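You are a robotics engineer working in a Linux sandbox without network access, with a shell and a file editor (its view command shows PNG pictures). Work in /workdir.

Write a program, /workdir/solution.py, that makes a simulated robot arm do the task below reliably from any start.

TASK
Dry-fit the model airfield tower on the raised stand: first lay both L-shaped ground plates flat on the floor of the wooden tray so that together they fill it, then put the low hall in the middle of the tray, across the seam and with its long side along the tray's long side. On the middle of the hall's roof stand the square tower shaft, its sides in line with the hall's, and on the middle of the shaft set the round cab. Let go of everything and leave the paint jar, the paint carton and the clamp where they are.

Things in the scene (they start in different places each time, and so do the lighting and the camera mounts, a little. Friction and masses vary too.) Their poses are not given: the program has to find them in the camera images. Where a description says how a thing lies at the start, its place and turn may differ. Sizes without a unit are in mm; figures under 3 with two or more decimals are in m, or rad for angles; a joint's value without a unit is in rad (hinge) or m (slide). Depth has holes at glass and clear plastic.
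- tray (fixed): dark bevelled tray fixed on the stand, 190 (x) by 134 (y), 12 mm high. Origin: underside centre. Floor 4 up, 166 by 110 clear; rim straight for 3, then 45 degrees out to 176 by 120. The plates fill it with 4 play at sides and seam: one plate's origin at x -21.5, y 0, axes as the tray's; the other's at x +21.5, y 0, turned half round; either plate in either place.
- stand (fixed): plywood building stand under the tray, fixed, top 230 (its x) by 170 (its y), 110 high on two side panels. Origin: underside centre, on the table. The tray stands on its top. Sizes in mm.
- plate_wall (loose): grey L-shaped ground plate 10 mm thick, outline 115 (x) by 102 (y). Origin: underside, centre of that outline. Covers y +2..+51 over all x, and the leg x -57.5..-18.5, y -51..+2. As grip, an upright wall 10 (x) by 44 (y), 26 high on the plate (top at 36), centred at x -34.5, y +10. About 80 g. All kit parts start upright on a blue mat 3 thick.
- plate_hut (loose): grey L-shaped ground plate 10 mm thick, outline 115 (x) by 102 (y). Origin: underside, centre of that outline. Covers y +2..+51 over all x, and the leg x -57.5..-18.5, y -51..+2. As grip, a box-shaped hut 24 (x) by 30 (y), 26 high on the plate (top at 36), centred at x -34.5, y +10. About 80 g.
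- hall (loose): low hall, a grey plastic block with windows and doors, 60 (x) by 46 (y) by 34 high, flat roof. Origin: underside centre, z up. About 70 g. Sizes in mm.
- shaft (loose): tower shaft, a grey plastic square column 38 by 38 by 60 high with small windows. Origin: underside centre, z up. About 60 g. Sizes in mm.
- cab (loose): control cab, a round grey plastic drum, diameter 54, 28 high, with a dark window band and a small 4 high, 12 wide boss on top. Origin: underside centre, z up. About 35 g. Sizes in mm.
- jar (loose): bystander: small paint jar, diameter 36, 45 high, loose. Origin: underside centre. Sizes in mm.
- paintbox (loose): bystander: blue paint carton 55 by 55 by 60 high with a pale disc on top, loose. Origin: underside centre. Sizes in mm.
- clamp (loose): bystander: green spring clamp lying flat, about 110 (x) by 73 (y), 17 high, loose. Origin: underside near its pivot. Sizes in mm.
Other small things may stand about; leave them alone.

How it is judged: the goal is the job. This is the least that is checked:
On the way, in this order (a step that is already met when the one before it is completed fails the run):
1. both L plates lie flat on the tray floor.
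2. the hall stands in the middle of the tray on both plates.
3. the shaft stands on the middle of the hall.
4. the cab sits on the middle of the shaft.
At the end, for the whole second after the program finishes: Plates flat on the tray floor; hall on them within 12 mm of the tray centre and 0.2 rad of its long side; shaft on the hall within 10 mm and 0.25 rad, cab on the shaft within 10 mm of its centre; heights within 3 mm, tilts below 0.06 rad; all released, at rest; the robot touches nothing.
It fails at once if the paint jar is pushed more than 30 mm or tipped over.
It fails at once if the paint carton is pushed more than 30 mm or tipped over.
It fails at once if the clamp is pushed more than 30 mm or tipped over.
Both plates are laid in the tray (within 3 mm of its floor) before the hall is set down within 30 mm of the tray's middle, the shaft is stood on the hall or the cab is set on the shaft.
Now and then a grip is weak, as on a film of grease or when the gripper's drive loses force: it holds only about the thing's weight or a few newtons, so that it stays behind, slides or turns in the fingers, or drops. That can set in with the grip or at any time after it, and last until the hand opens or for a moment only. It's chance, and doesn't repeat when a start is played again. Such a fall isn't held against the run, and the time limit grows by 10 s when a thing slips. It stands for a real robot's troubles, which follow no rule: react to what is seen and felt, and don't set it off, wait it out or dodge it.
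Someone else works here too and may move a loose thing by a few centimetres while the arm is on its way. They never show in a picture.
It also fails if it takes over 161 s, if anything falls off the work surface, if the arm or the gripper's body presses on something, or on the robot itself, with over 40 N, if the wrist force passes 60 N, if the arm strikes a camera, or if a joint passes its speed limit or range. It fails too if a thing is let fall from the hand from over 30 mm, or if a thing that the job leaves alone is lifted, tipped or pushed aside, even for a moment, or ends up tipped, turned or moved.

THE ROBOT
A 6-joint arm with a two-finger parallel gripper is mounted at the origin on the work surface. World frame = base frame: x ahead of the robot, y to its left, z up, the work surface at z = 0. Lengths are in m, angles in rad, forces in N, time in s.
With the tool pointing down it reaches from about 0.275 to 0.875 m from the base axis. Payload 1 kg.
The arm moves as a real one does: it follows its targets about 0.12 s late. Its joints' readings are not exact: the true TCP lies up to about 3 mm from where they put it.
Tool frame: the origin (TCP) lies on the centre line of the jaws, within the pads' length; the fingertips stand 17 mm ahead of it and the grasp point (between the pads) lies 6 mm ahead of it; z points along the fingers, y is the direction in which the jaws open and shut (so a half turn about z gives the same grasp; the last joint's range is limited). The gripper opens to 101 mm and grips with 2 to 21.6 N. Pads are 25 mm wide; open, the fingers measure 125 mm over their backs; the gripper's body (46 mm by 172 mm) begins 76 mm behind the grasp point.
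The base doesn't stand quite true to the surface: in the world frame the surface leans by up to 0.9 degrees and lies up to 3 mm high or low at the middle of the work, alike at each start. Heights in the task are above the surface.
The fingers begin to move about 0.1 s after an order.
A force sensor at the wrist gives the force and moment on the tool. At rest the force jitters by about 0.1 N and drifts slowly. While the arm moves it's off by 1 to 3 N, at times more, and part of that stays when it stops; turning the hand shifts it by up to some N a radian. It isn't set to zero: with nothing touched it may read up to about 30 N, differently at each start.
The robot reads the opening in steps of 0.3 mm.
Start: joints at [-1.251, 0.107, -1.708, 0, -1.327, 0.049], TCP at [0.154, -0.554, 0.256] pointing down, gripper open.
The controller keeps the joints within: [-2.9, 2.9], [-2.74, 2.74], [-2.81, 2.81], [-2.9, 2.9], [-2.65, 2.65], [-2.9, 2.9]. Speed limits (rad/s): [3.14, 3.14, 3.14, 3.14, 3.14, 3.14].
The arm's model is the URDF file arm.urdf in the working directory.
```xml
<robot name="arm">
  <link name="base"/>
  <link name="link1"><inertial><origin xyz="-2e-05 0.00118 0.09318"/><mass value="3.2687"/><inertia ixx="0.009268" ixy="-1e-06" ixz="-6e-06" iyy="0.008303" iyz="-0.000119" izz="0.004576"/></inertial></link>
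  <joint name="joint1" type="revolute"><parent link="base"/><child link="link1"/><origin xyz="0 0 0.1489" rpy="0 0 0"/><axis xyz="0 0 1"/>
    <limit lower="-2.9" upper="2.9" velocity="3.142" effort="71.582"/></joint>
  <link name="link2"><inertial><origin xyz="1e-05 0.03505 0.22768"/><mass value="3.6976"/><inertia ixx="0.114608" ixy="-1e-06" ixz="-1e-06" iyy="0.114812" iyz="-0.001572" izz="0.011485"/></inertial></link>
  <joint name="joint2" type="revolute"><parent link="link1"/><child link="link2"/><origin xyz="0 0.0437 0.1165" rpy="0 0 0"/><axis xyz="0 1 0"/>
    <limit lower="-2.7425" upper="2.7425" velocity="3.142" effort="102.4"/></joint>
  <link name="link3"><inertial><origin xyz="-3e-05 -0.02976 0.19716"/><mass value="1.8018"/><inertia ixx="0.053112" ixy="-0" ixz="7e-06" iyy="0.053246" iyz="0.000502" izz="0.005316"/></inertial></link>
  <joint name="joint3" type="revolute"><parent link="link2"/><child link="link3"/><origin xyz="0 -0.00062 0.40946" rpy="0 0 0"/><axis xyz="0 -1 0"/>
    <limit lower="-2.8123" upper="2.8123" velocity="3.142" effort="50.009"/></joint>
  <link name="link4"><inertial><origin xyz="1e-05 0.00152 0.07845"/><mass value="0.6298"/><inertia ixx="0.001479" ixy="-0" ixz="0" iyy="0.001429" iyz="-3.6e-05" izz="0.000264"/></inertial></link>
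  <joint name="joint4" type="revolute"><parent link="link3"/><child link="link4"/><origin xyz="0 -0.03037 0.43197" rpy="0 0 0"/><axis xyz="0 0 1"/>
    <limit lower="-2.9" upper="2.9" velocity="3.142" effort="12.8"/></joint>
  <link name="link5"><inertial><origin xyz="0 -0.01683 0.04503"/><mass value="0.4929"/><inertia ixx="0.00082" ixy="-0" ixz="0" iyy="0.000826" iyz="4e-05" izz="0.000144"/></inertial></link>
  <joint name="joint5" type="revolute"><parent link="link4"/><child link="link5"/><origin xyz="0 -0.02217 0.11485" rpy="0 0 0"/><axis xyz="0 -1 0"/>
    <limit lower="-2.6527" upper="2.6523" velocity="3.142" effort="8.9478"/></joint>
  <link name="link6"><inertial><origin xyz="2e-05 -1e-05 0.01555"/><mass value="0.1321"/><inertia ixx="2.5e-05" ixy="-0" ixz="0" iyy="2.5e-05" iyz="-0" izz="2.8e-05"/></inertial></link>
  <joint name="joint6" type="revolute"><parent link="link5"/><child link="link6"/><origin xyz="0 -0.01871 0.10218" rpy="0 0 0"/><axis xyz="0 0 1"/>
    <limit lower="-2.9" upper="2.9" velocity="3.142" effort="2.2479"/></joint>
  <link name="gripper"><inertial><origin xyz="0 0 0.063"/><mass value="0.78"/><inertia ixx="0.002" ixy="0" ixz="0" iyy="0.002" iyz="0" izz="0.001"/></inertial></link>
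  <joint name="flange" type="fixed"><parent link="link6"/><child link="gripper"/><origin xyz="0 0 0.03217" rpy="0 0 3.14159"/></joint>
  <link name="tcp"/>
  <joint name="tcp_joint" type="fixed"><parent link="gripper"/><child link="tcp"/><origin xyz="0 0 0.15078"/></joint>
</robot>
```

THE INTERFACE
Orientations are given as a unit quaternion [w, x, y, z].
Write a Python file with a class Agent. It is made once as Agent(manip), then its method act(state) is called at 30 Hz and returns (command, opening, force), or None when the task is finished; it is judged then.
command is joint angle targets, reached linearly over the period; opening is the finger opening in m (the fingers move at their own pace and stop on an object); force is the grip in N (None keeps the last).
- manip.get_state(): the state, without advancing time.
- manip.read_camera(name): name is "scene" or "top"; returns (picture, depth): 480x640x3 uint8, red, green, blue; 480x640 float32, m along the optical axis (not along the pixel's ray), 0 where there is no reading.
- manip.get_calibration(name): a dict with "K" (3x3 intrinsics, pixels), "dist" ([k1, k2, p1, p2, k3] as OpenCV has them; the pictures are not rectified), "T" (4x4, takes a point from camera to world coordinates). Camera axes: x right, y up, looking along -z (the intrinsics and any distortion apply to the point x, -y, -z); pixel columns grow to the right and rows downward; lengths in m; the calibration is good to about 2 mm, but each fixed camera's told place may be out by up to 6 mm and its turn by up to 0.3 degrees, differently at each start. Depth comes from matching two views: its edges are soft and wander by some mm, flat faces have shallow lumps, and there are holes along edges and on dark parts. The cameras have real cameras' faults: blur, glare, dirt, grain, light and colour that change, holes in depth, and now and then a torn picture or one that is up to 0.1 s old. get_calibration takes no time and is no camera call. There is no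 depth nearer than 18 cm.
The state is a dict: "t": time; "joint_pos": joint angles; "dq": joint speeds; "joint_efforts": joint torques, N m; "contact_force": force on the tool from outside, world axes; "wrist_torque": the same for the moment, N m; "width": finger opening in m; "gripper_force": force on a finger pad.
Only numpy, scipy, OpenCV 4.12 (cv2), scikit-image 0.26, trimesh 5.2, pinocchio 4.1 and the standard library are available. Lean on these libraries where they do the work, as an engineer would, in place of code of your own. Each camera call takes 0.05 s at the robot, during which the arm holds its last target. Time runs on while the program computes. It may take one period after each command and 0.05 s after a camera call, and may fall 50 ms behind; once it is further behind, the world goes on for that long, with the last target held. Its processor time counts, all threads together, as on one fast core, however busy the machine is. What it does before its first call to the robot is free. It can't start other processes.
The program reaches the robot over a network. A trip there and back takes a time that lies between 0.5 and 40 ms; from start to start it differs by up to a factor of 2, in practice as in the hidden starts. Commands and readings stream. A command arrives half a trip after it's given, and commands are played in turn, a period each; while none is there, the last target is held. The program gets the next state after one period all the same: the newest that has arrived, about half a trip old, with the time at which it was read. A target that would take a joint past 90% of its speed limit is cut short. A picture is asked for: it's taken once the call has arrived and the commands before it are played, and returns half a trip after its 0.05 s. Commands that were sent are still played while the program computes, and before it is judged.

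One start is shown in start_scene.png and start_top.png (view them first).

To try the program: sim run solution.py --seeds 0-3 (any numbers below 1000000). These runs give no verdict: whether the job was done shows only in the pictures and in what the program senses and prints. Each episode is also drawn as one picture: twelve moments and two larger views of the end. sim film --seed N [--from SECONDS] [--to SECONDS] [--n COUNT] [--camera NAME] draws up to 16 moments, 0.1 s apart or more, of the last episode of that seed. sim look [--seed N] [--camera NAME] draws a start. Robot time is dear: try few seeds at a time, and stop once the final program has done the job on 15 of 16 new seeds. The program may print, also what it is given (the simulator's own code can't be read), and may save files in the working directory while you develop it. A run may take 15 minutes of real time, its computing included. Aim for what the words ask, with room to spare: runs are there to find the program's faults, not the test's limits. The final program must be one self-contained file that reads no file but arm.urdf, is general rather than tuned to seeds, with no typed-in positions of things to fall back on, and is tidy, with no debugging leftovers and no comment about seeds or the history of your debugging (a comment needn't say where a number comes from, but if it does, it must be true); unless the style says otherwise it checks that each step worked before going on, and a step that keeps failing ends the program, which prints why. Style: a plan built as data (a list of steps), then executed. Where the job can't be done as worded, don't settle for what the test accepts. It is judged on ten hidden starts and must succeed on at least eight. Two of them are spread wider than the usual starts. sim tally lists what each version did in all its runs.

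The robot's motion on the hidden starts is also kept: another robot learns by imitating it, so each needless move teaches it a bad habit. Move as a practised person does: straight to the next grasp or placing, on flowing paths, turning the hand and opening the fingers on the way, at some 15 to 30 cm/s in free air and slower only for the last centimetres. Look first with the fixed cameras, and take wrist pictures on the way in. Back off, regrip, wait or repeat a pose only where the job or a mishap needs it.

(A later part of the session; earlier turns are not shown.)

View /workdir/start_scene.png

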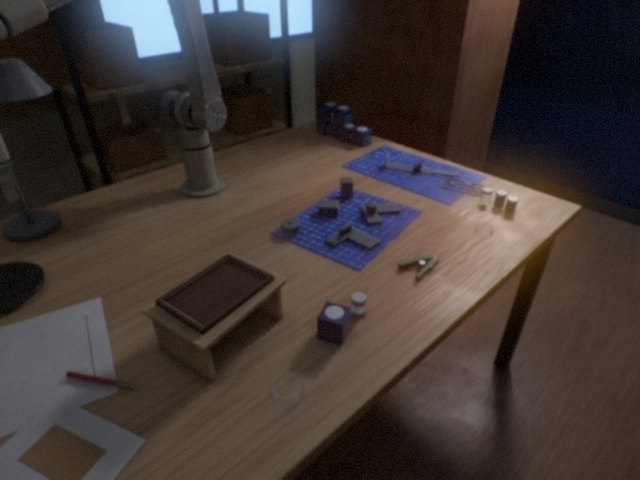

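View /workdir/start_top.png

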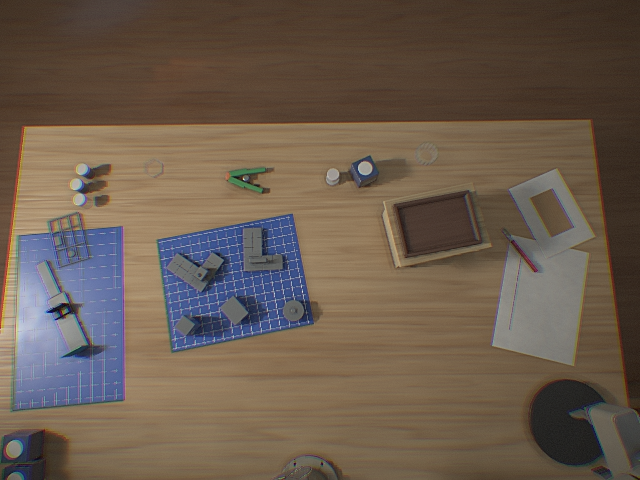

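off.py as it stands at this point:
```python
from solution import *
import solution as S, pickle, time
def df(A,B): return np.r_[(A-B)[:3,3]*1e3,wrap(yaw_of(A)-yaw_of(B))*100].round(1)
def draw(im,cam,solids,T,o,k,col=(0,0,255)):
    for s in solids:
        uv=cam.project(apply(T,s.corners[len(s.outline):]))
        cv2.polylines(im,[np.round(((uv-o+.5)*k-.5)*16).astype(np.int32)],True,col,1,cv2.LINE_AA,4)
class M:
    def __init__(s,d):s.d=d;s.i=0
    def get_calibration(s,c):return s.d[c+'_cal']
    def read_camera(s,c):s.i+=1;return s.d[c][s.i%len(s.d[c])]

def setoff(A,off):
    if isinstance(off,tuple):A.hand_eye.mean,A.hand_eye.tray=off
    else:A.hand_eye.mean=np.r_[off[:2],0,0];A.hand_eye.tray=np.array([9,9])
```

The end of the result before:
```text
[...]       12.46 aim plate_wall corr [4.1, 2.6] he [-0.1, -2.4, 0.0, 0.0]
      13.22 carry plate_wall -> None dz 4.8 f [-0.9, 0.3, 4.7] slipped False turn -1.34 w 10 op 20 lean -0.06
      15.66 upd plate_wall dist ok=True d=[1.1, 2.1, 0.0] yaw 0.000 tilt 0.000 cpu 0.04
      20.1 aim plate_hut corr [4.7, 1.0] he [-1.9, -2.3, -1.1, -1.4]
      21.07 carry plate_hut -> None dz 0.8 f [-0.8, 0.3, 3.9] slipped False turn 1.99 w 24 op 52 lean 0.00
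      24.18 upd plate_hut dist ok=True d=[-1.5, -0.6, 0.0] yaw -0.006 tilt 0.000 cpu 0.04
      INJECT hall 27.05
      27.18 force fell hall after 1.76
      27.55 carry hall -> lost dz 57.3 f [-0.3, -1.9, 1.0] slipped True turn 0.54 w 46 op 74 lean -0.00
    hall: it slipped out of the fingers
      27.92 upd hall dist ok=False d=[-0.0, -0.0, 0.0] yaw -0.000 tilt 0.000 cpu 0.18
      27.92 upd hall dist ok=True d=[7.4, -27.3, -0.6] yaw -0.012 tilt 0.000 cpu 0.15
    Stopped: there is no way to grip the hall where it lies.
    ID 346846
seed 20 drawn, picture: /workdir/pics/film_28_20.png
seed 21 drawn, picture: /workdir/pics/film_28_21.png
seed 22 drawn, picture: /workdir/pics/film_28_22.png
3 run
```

```bash
cd /workdir; python show.py 20 13.7:plate_wall 17.4:plate_wall; cp a.png b.png; python show.py 22 7.9:plate_wall 28:hall; python -c "
import cv2,numpy as np;cv2.imwrite('a.png',np.vstack([cv2.imread('b.png'),cv2.imread('a.png')]))"
```

View /workdir/a.png

View /workdir/pics/film_28_21.png

View /workdir/pics/film_28_22.png

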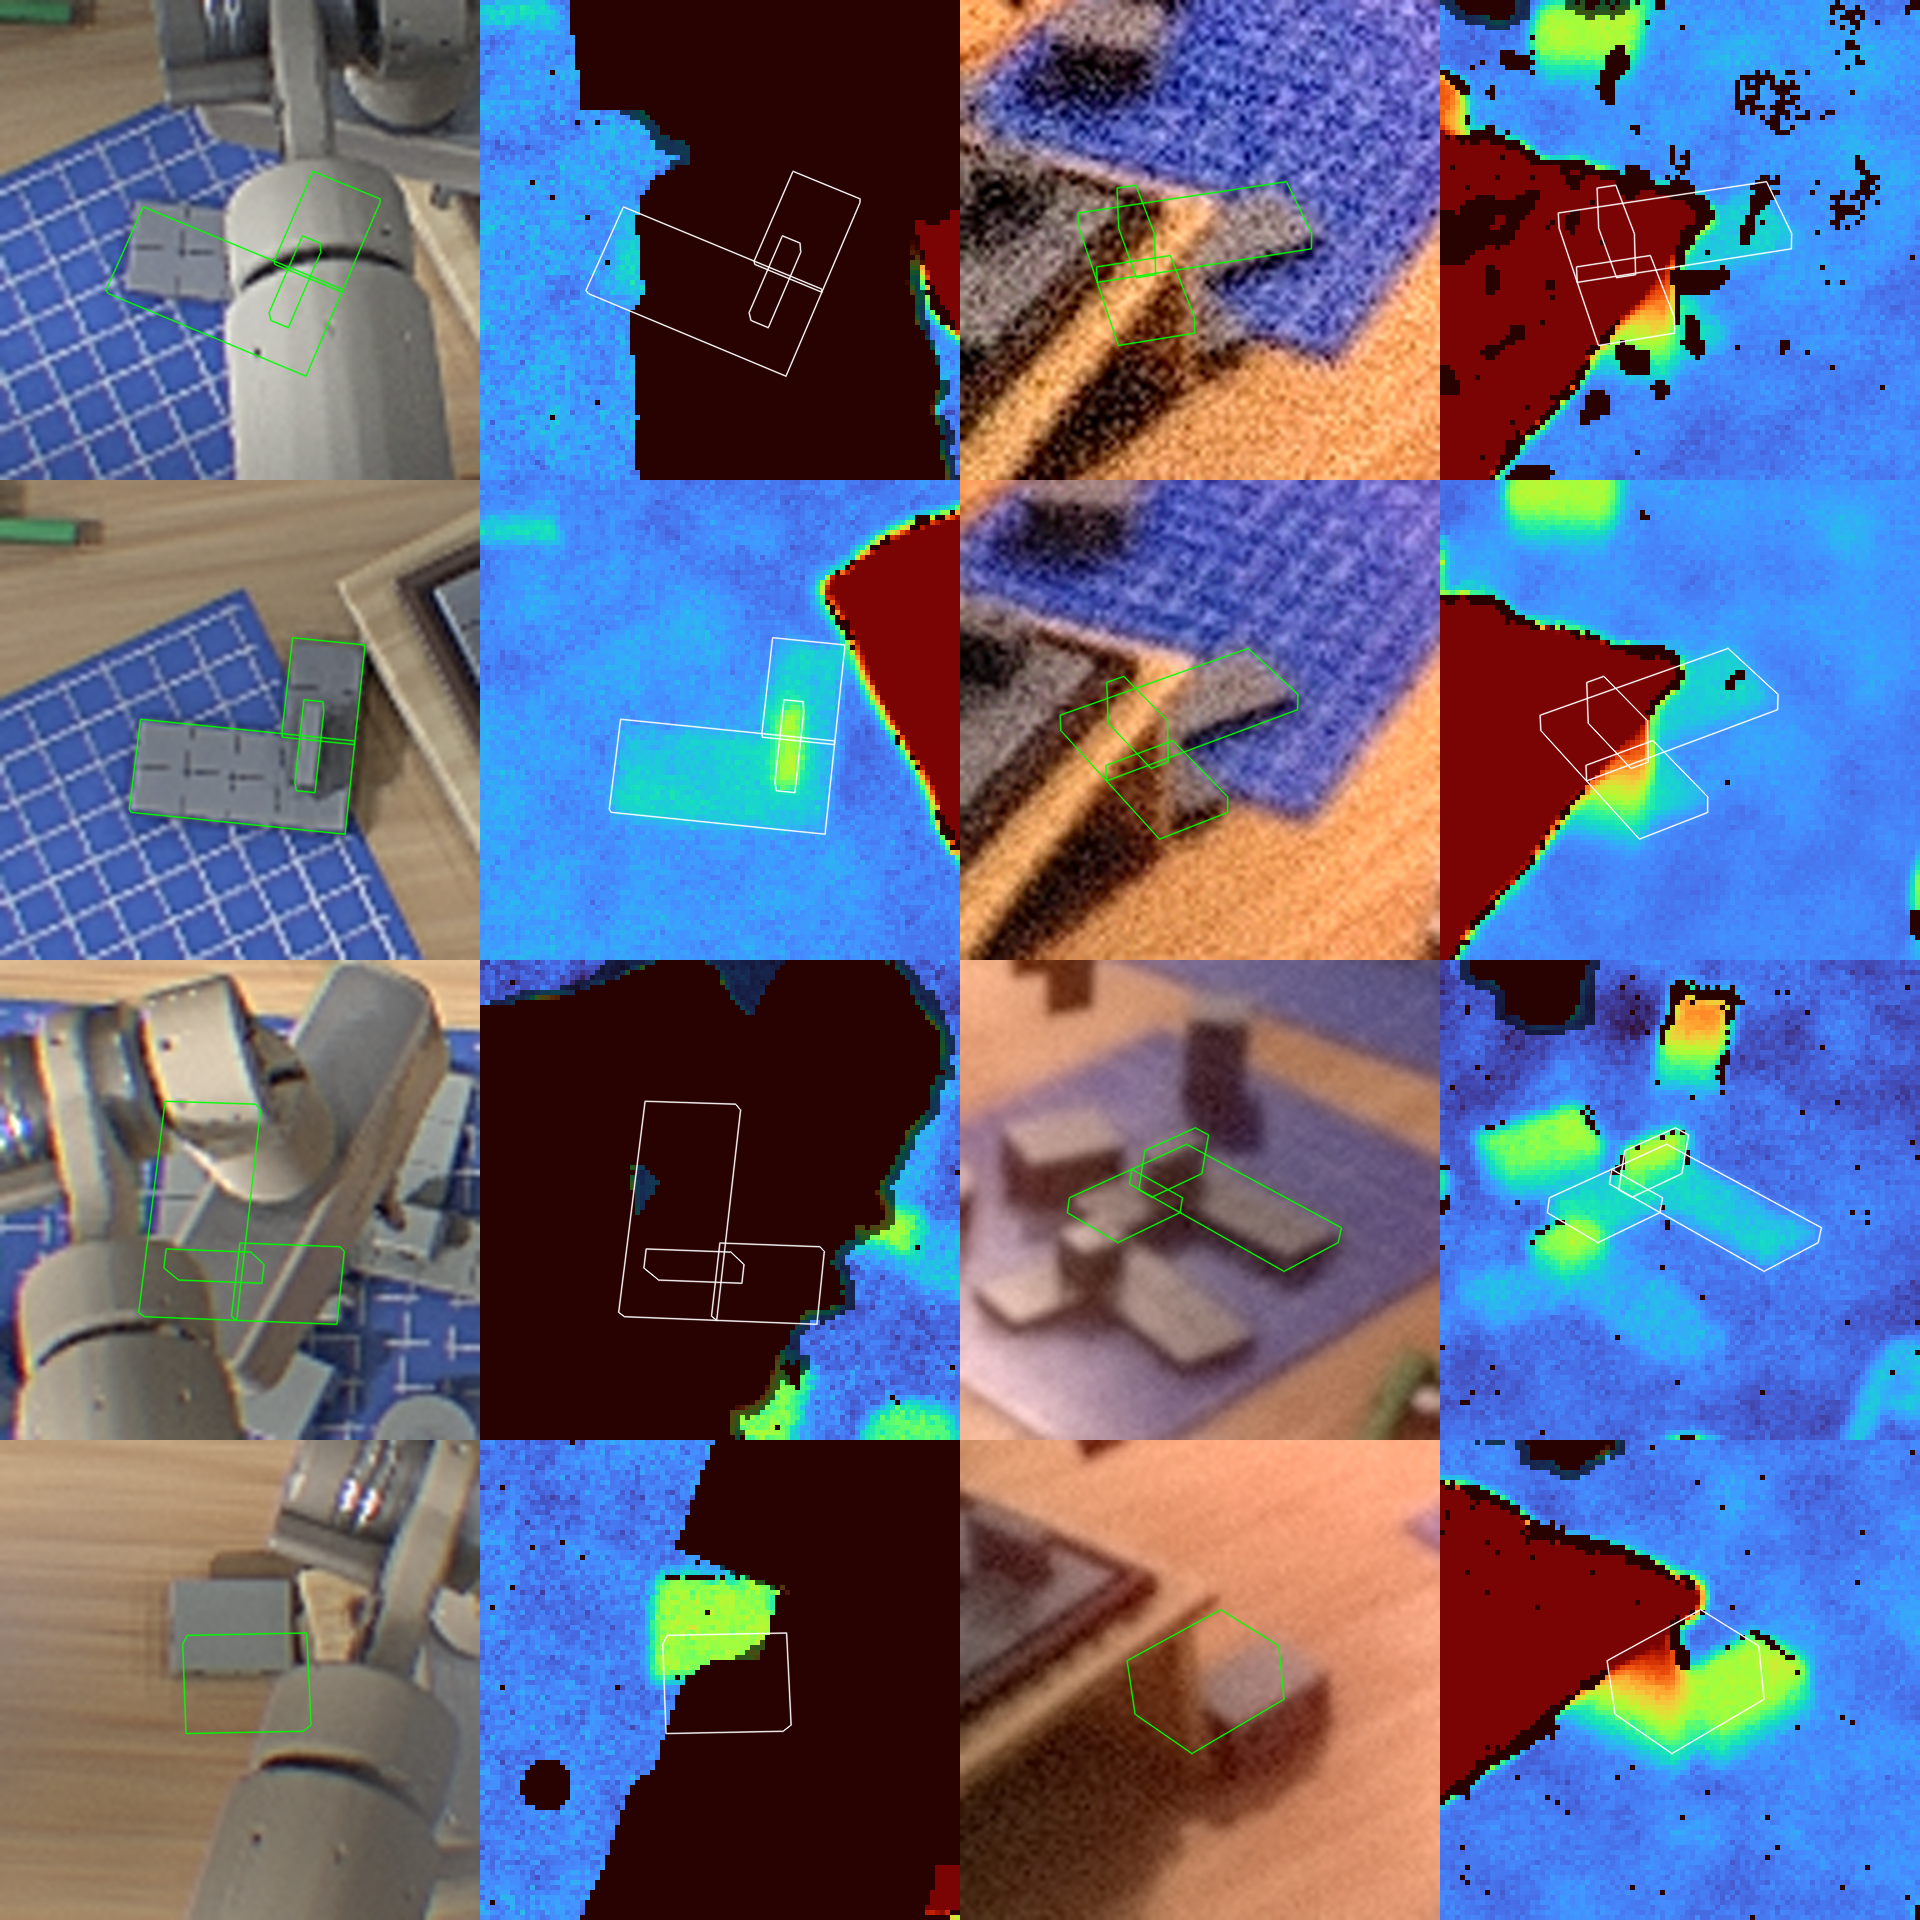

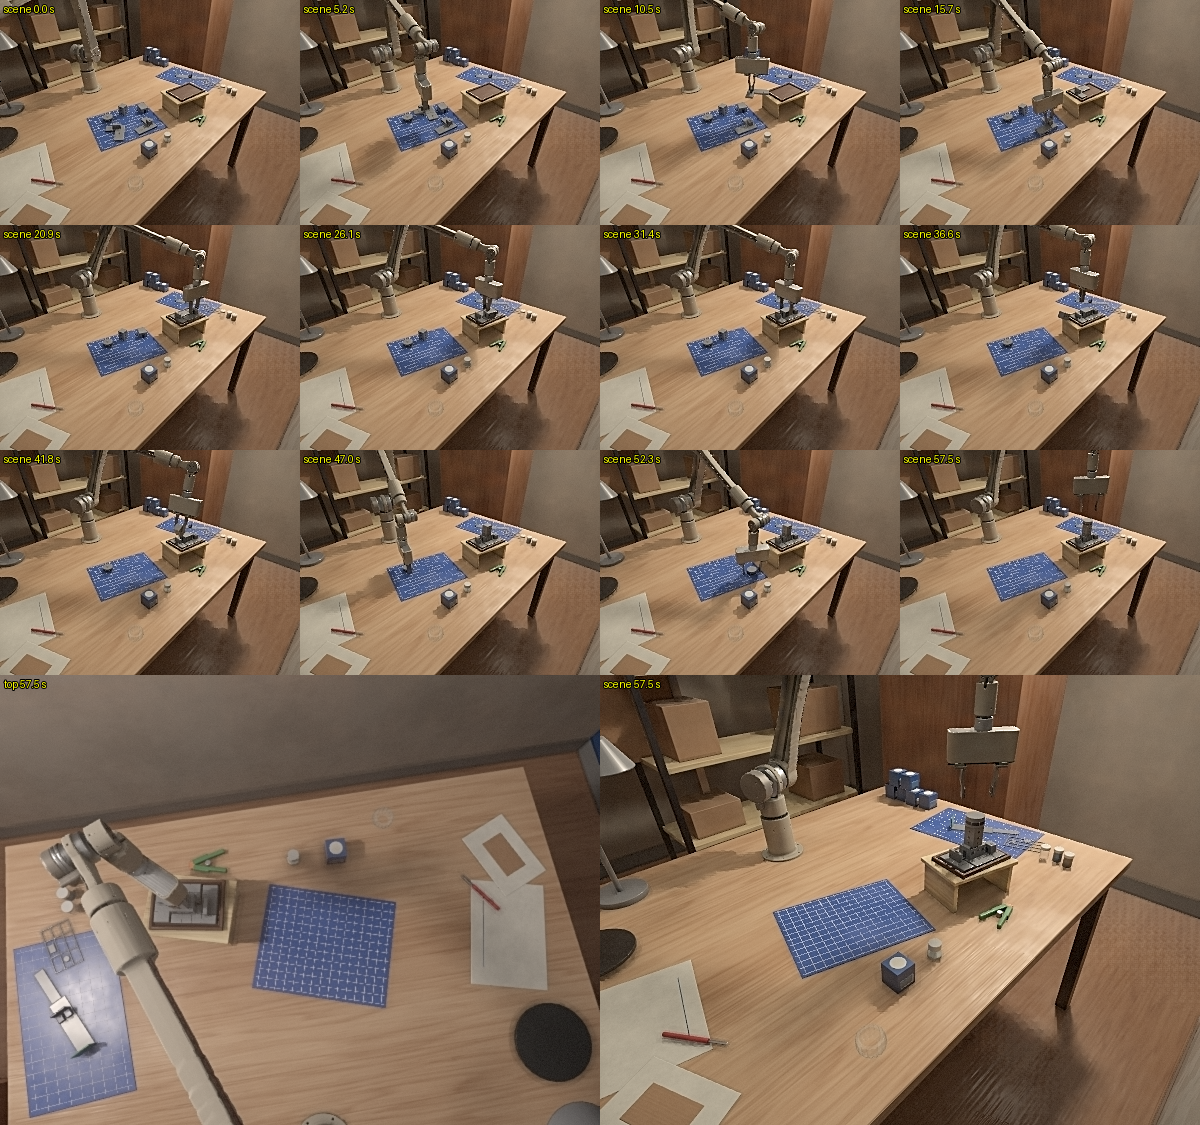

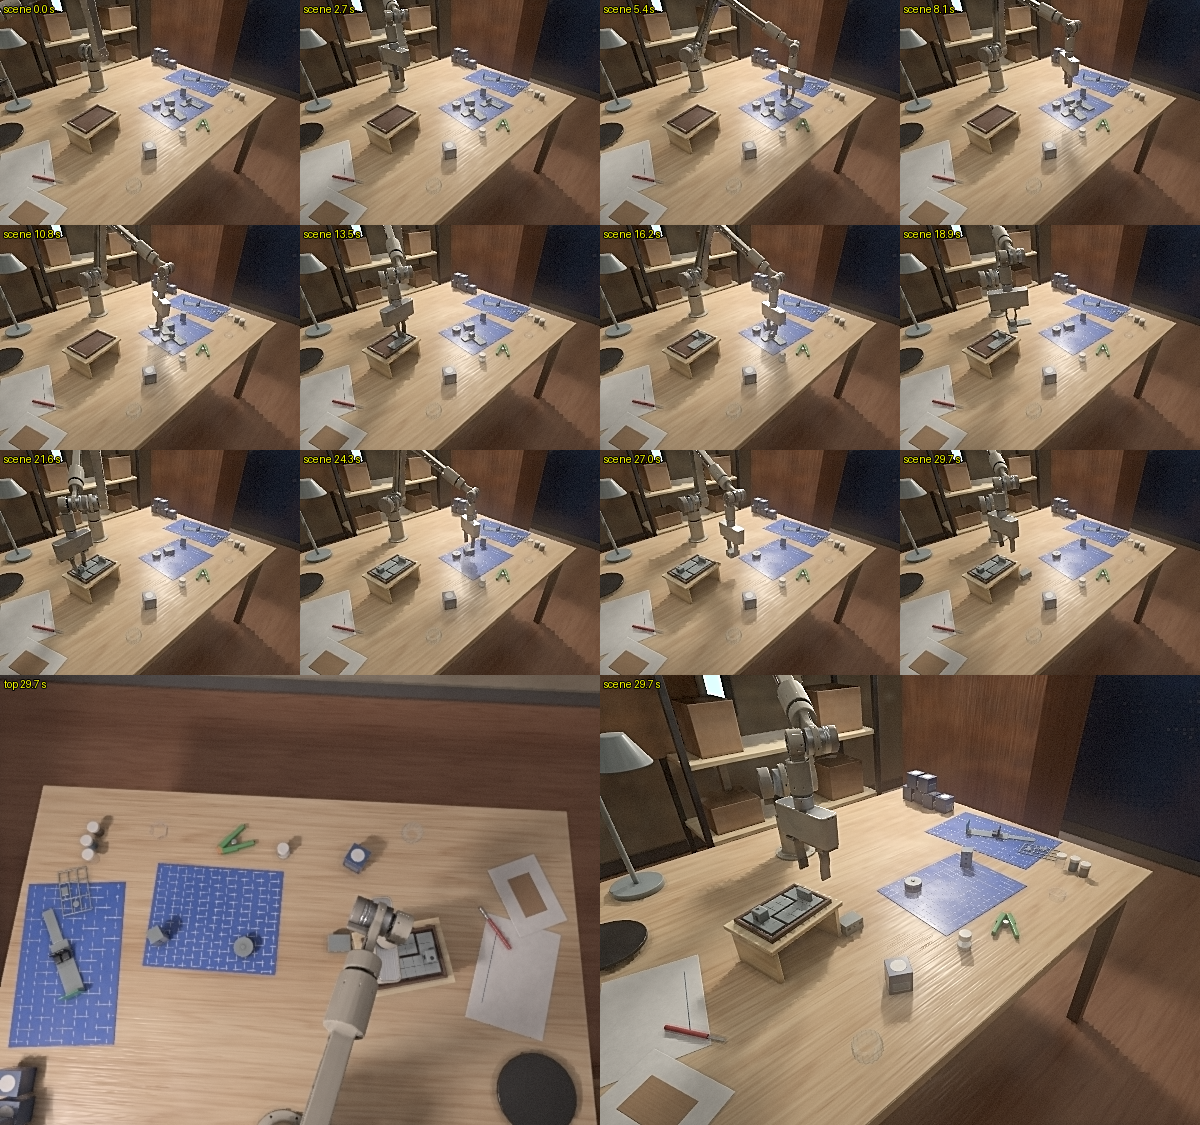

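```bash
cd /workdir; python show.py 21 0:hall 14:hall 22.8:hall 49.6:cab; cat > t9.py <<'E'
from off import *
W=World();A=Arm();X=[]
for i in range(16):
    d=pickle.load(open(f'data/s{i}.pkl','rb'));A.sense(d['state']);W.survey(M(d),A.bodies());v=W.look(A.bodies(),(1,4))[1]
    S=W.poses['stand']
    if S[1,0]<0:S=S@pose(yaw=np.pi)
    p=apply(np.linalg.inv(S),v.points(np.s_[:,:])[v.valid]);p=p[(p[:,2]>.025)&(p[:,2]<.07)&(abs(p[:,0])<.125)&(abs(p[:,1])<.095)]*1e3
    a=p[(p[:,0]<0)&(abs(p[:,1])<60)];b=p[(p[:,0]>80)]
    print(np.median(a[:,0]).round(),np.median(b[:,0]).round() if len(b) else 0,np.percentile(p[p[:,0]<-80][:,1],[2,98]).round())
E
python t9.py
```

View /workdir/a.png

```text
-105.0 95.0 [-72.  76.]
-105.0 97.0 [-74.  72.]
-105.0 94.0 [-75.  78.]
-93.0 96.0 [-76. -25.]
-105.0 97.0 [-72.  80.]
-95.0 95.0 [-77. -11.]
-104.0 92.0 [-75.  77.]
-105.0 94.0 [-75.  74.]
-106.0 94.0 [-73.  77.]
-107.0 93.0 [-75.  75.]
-107.0 96.0 [-71.  73.]
-108.0 95.0 [-74.  72.]
-93.0 95.0 [-75. -26.]
-102.0 96.0 [-75. -12.]
-105.0 97.0 [-73.  73.]
-104.0 95.0 [-75.  82.]
```

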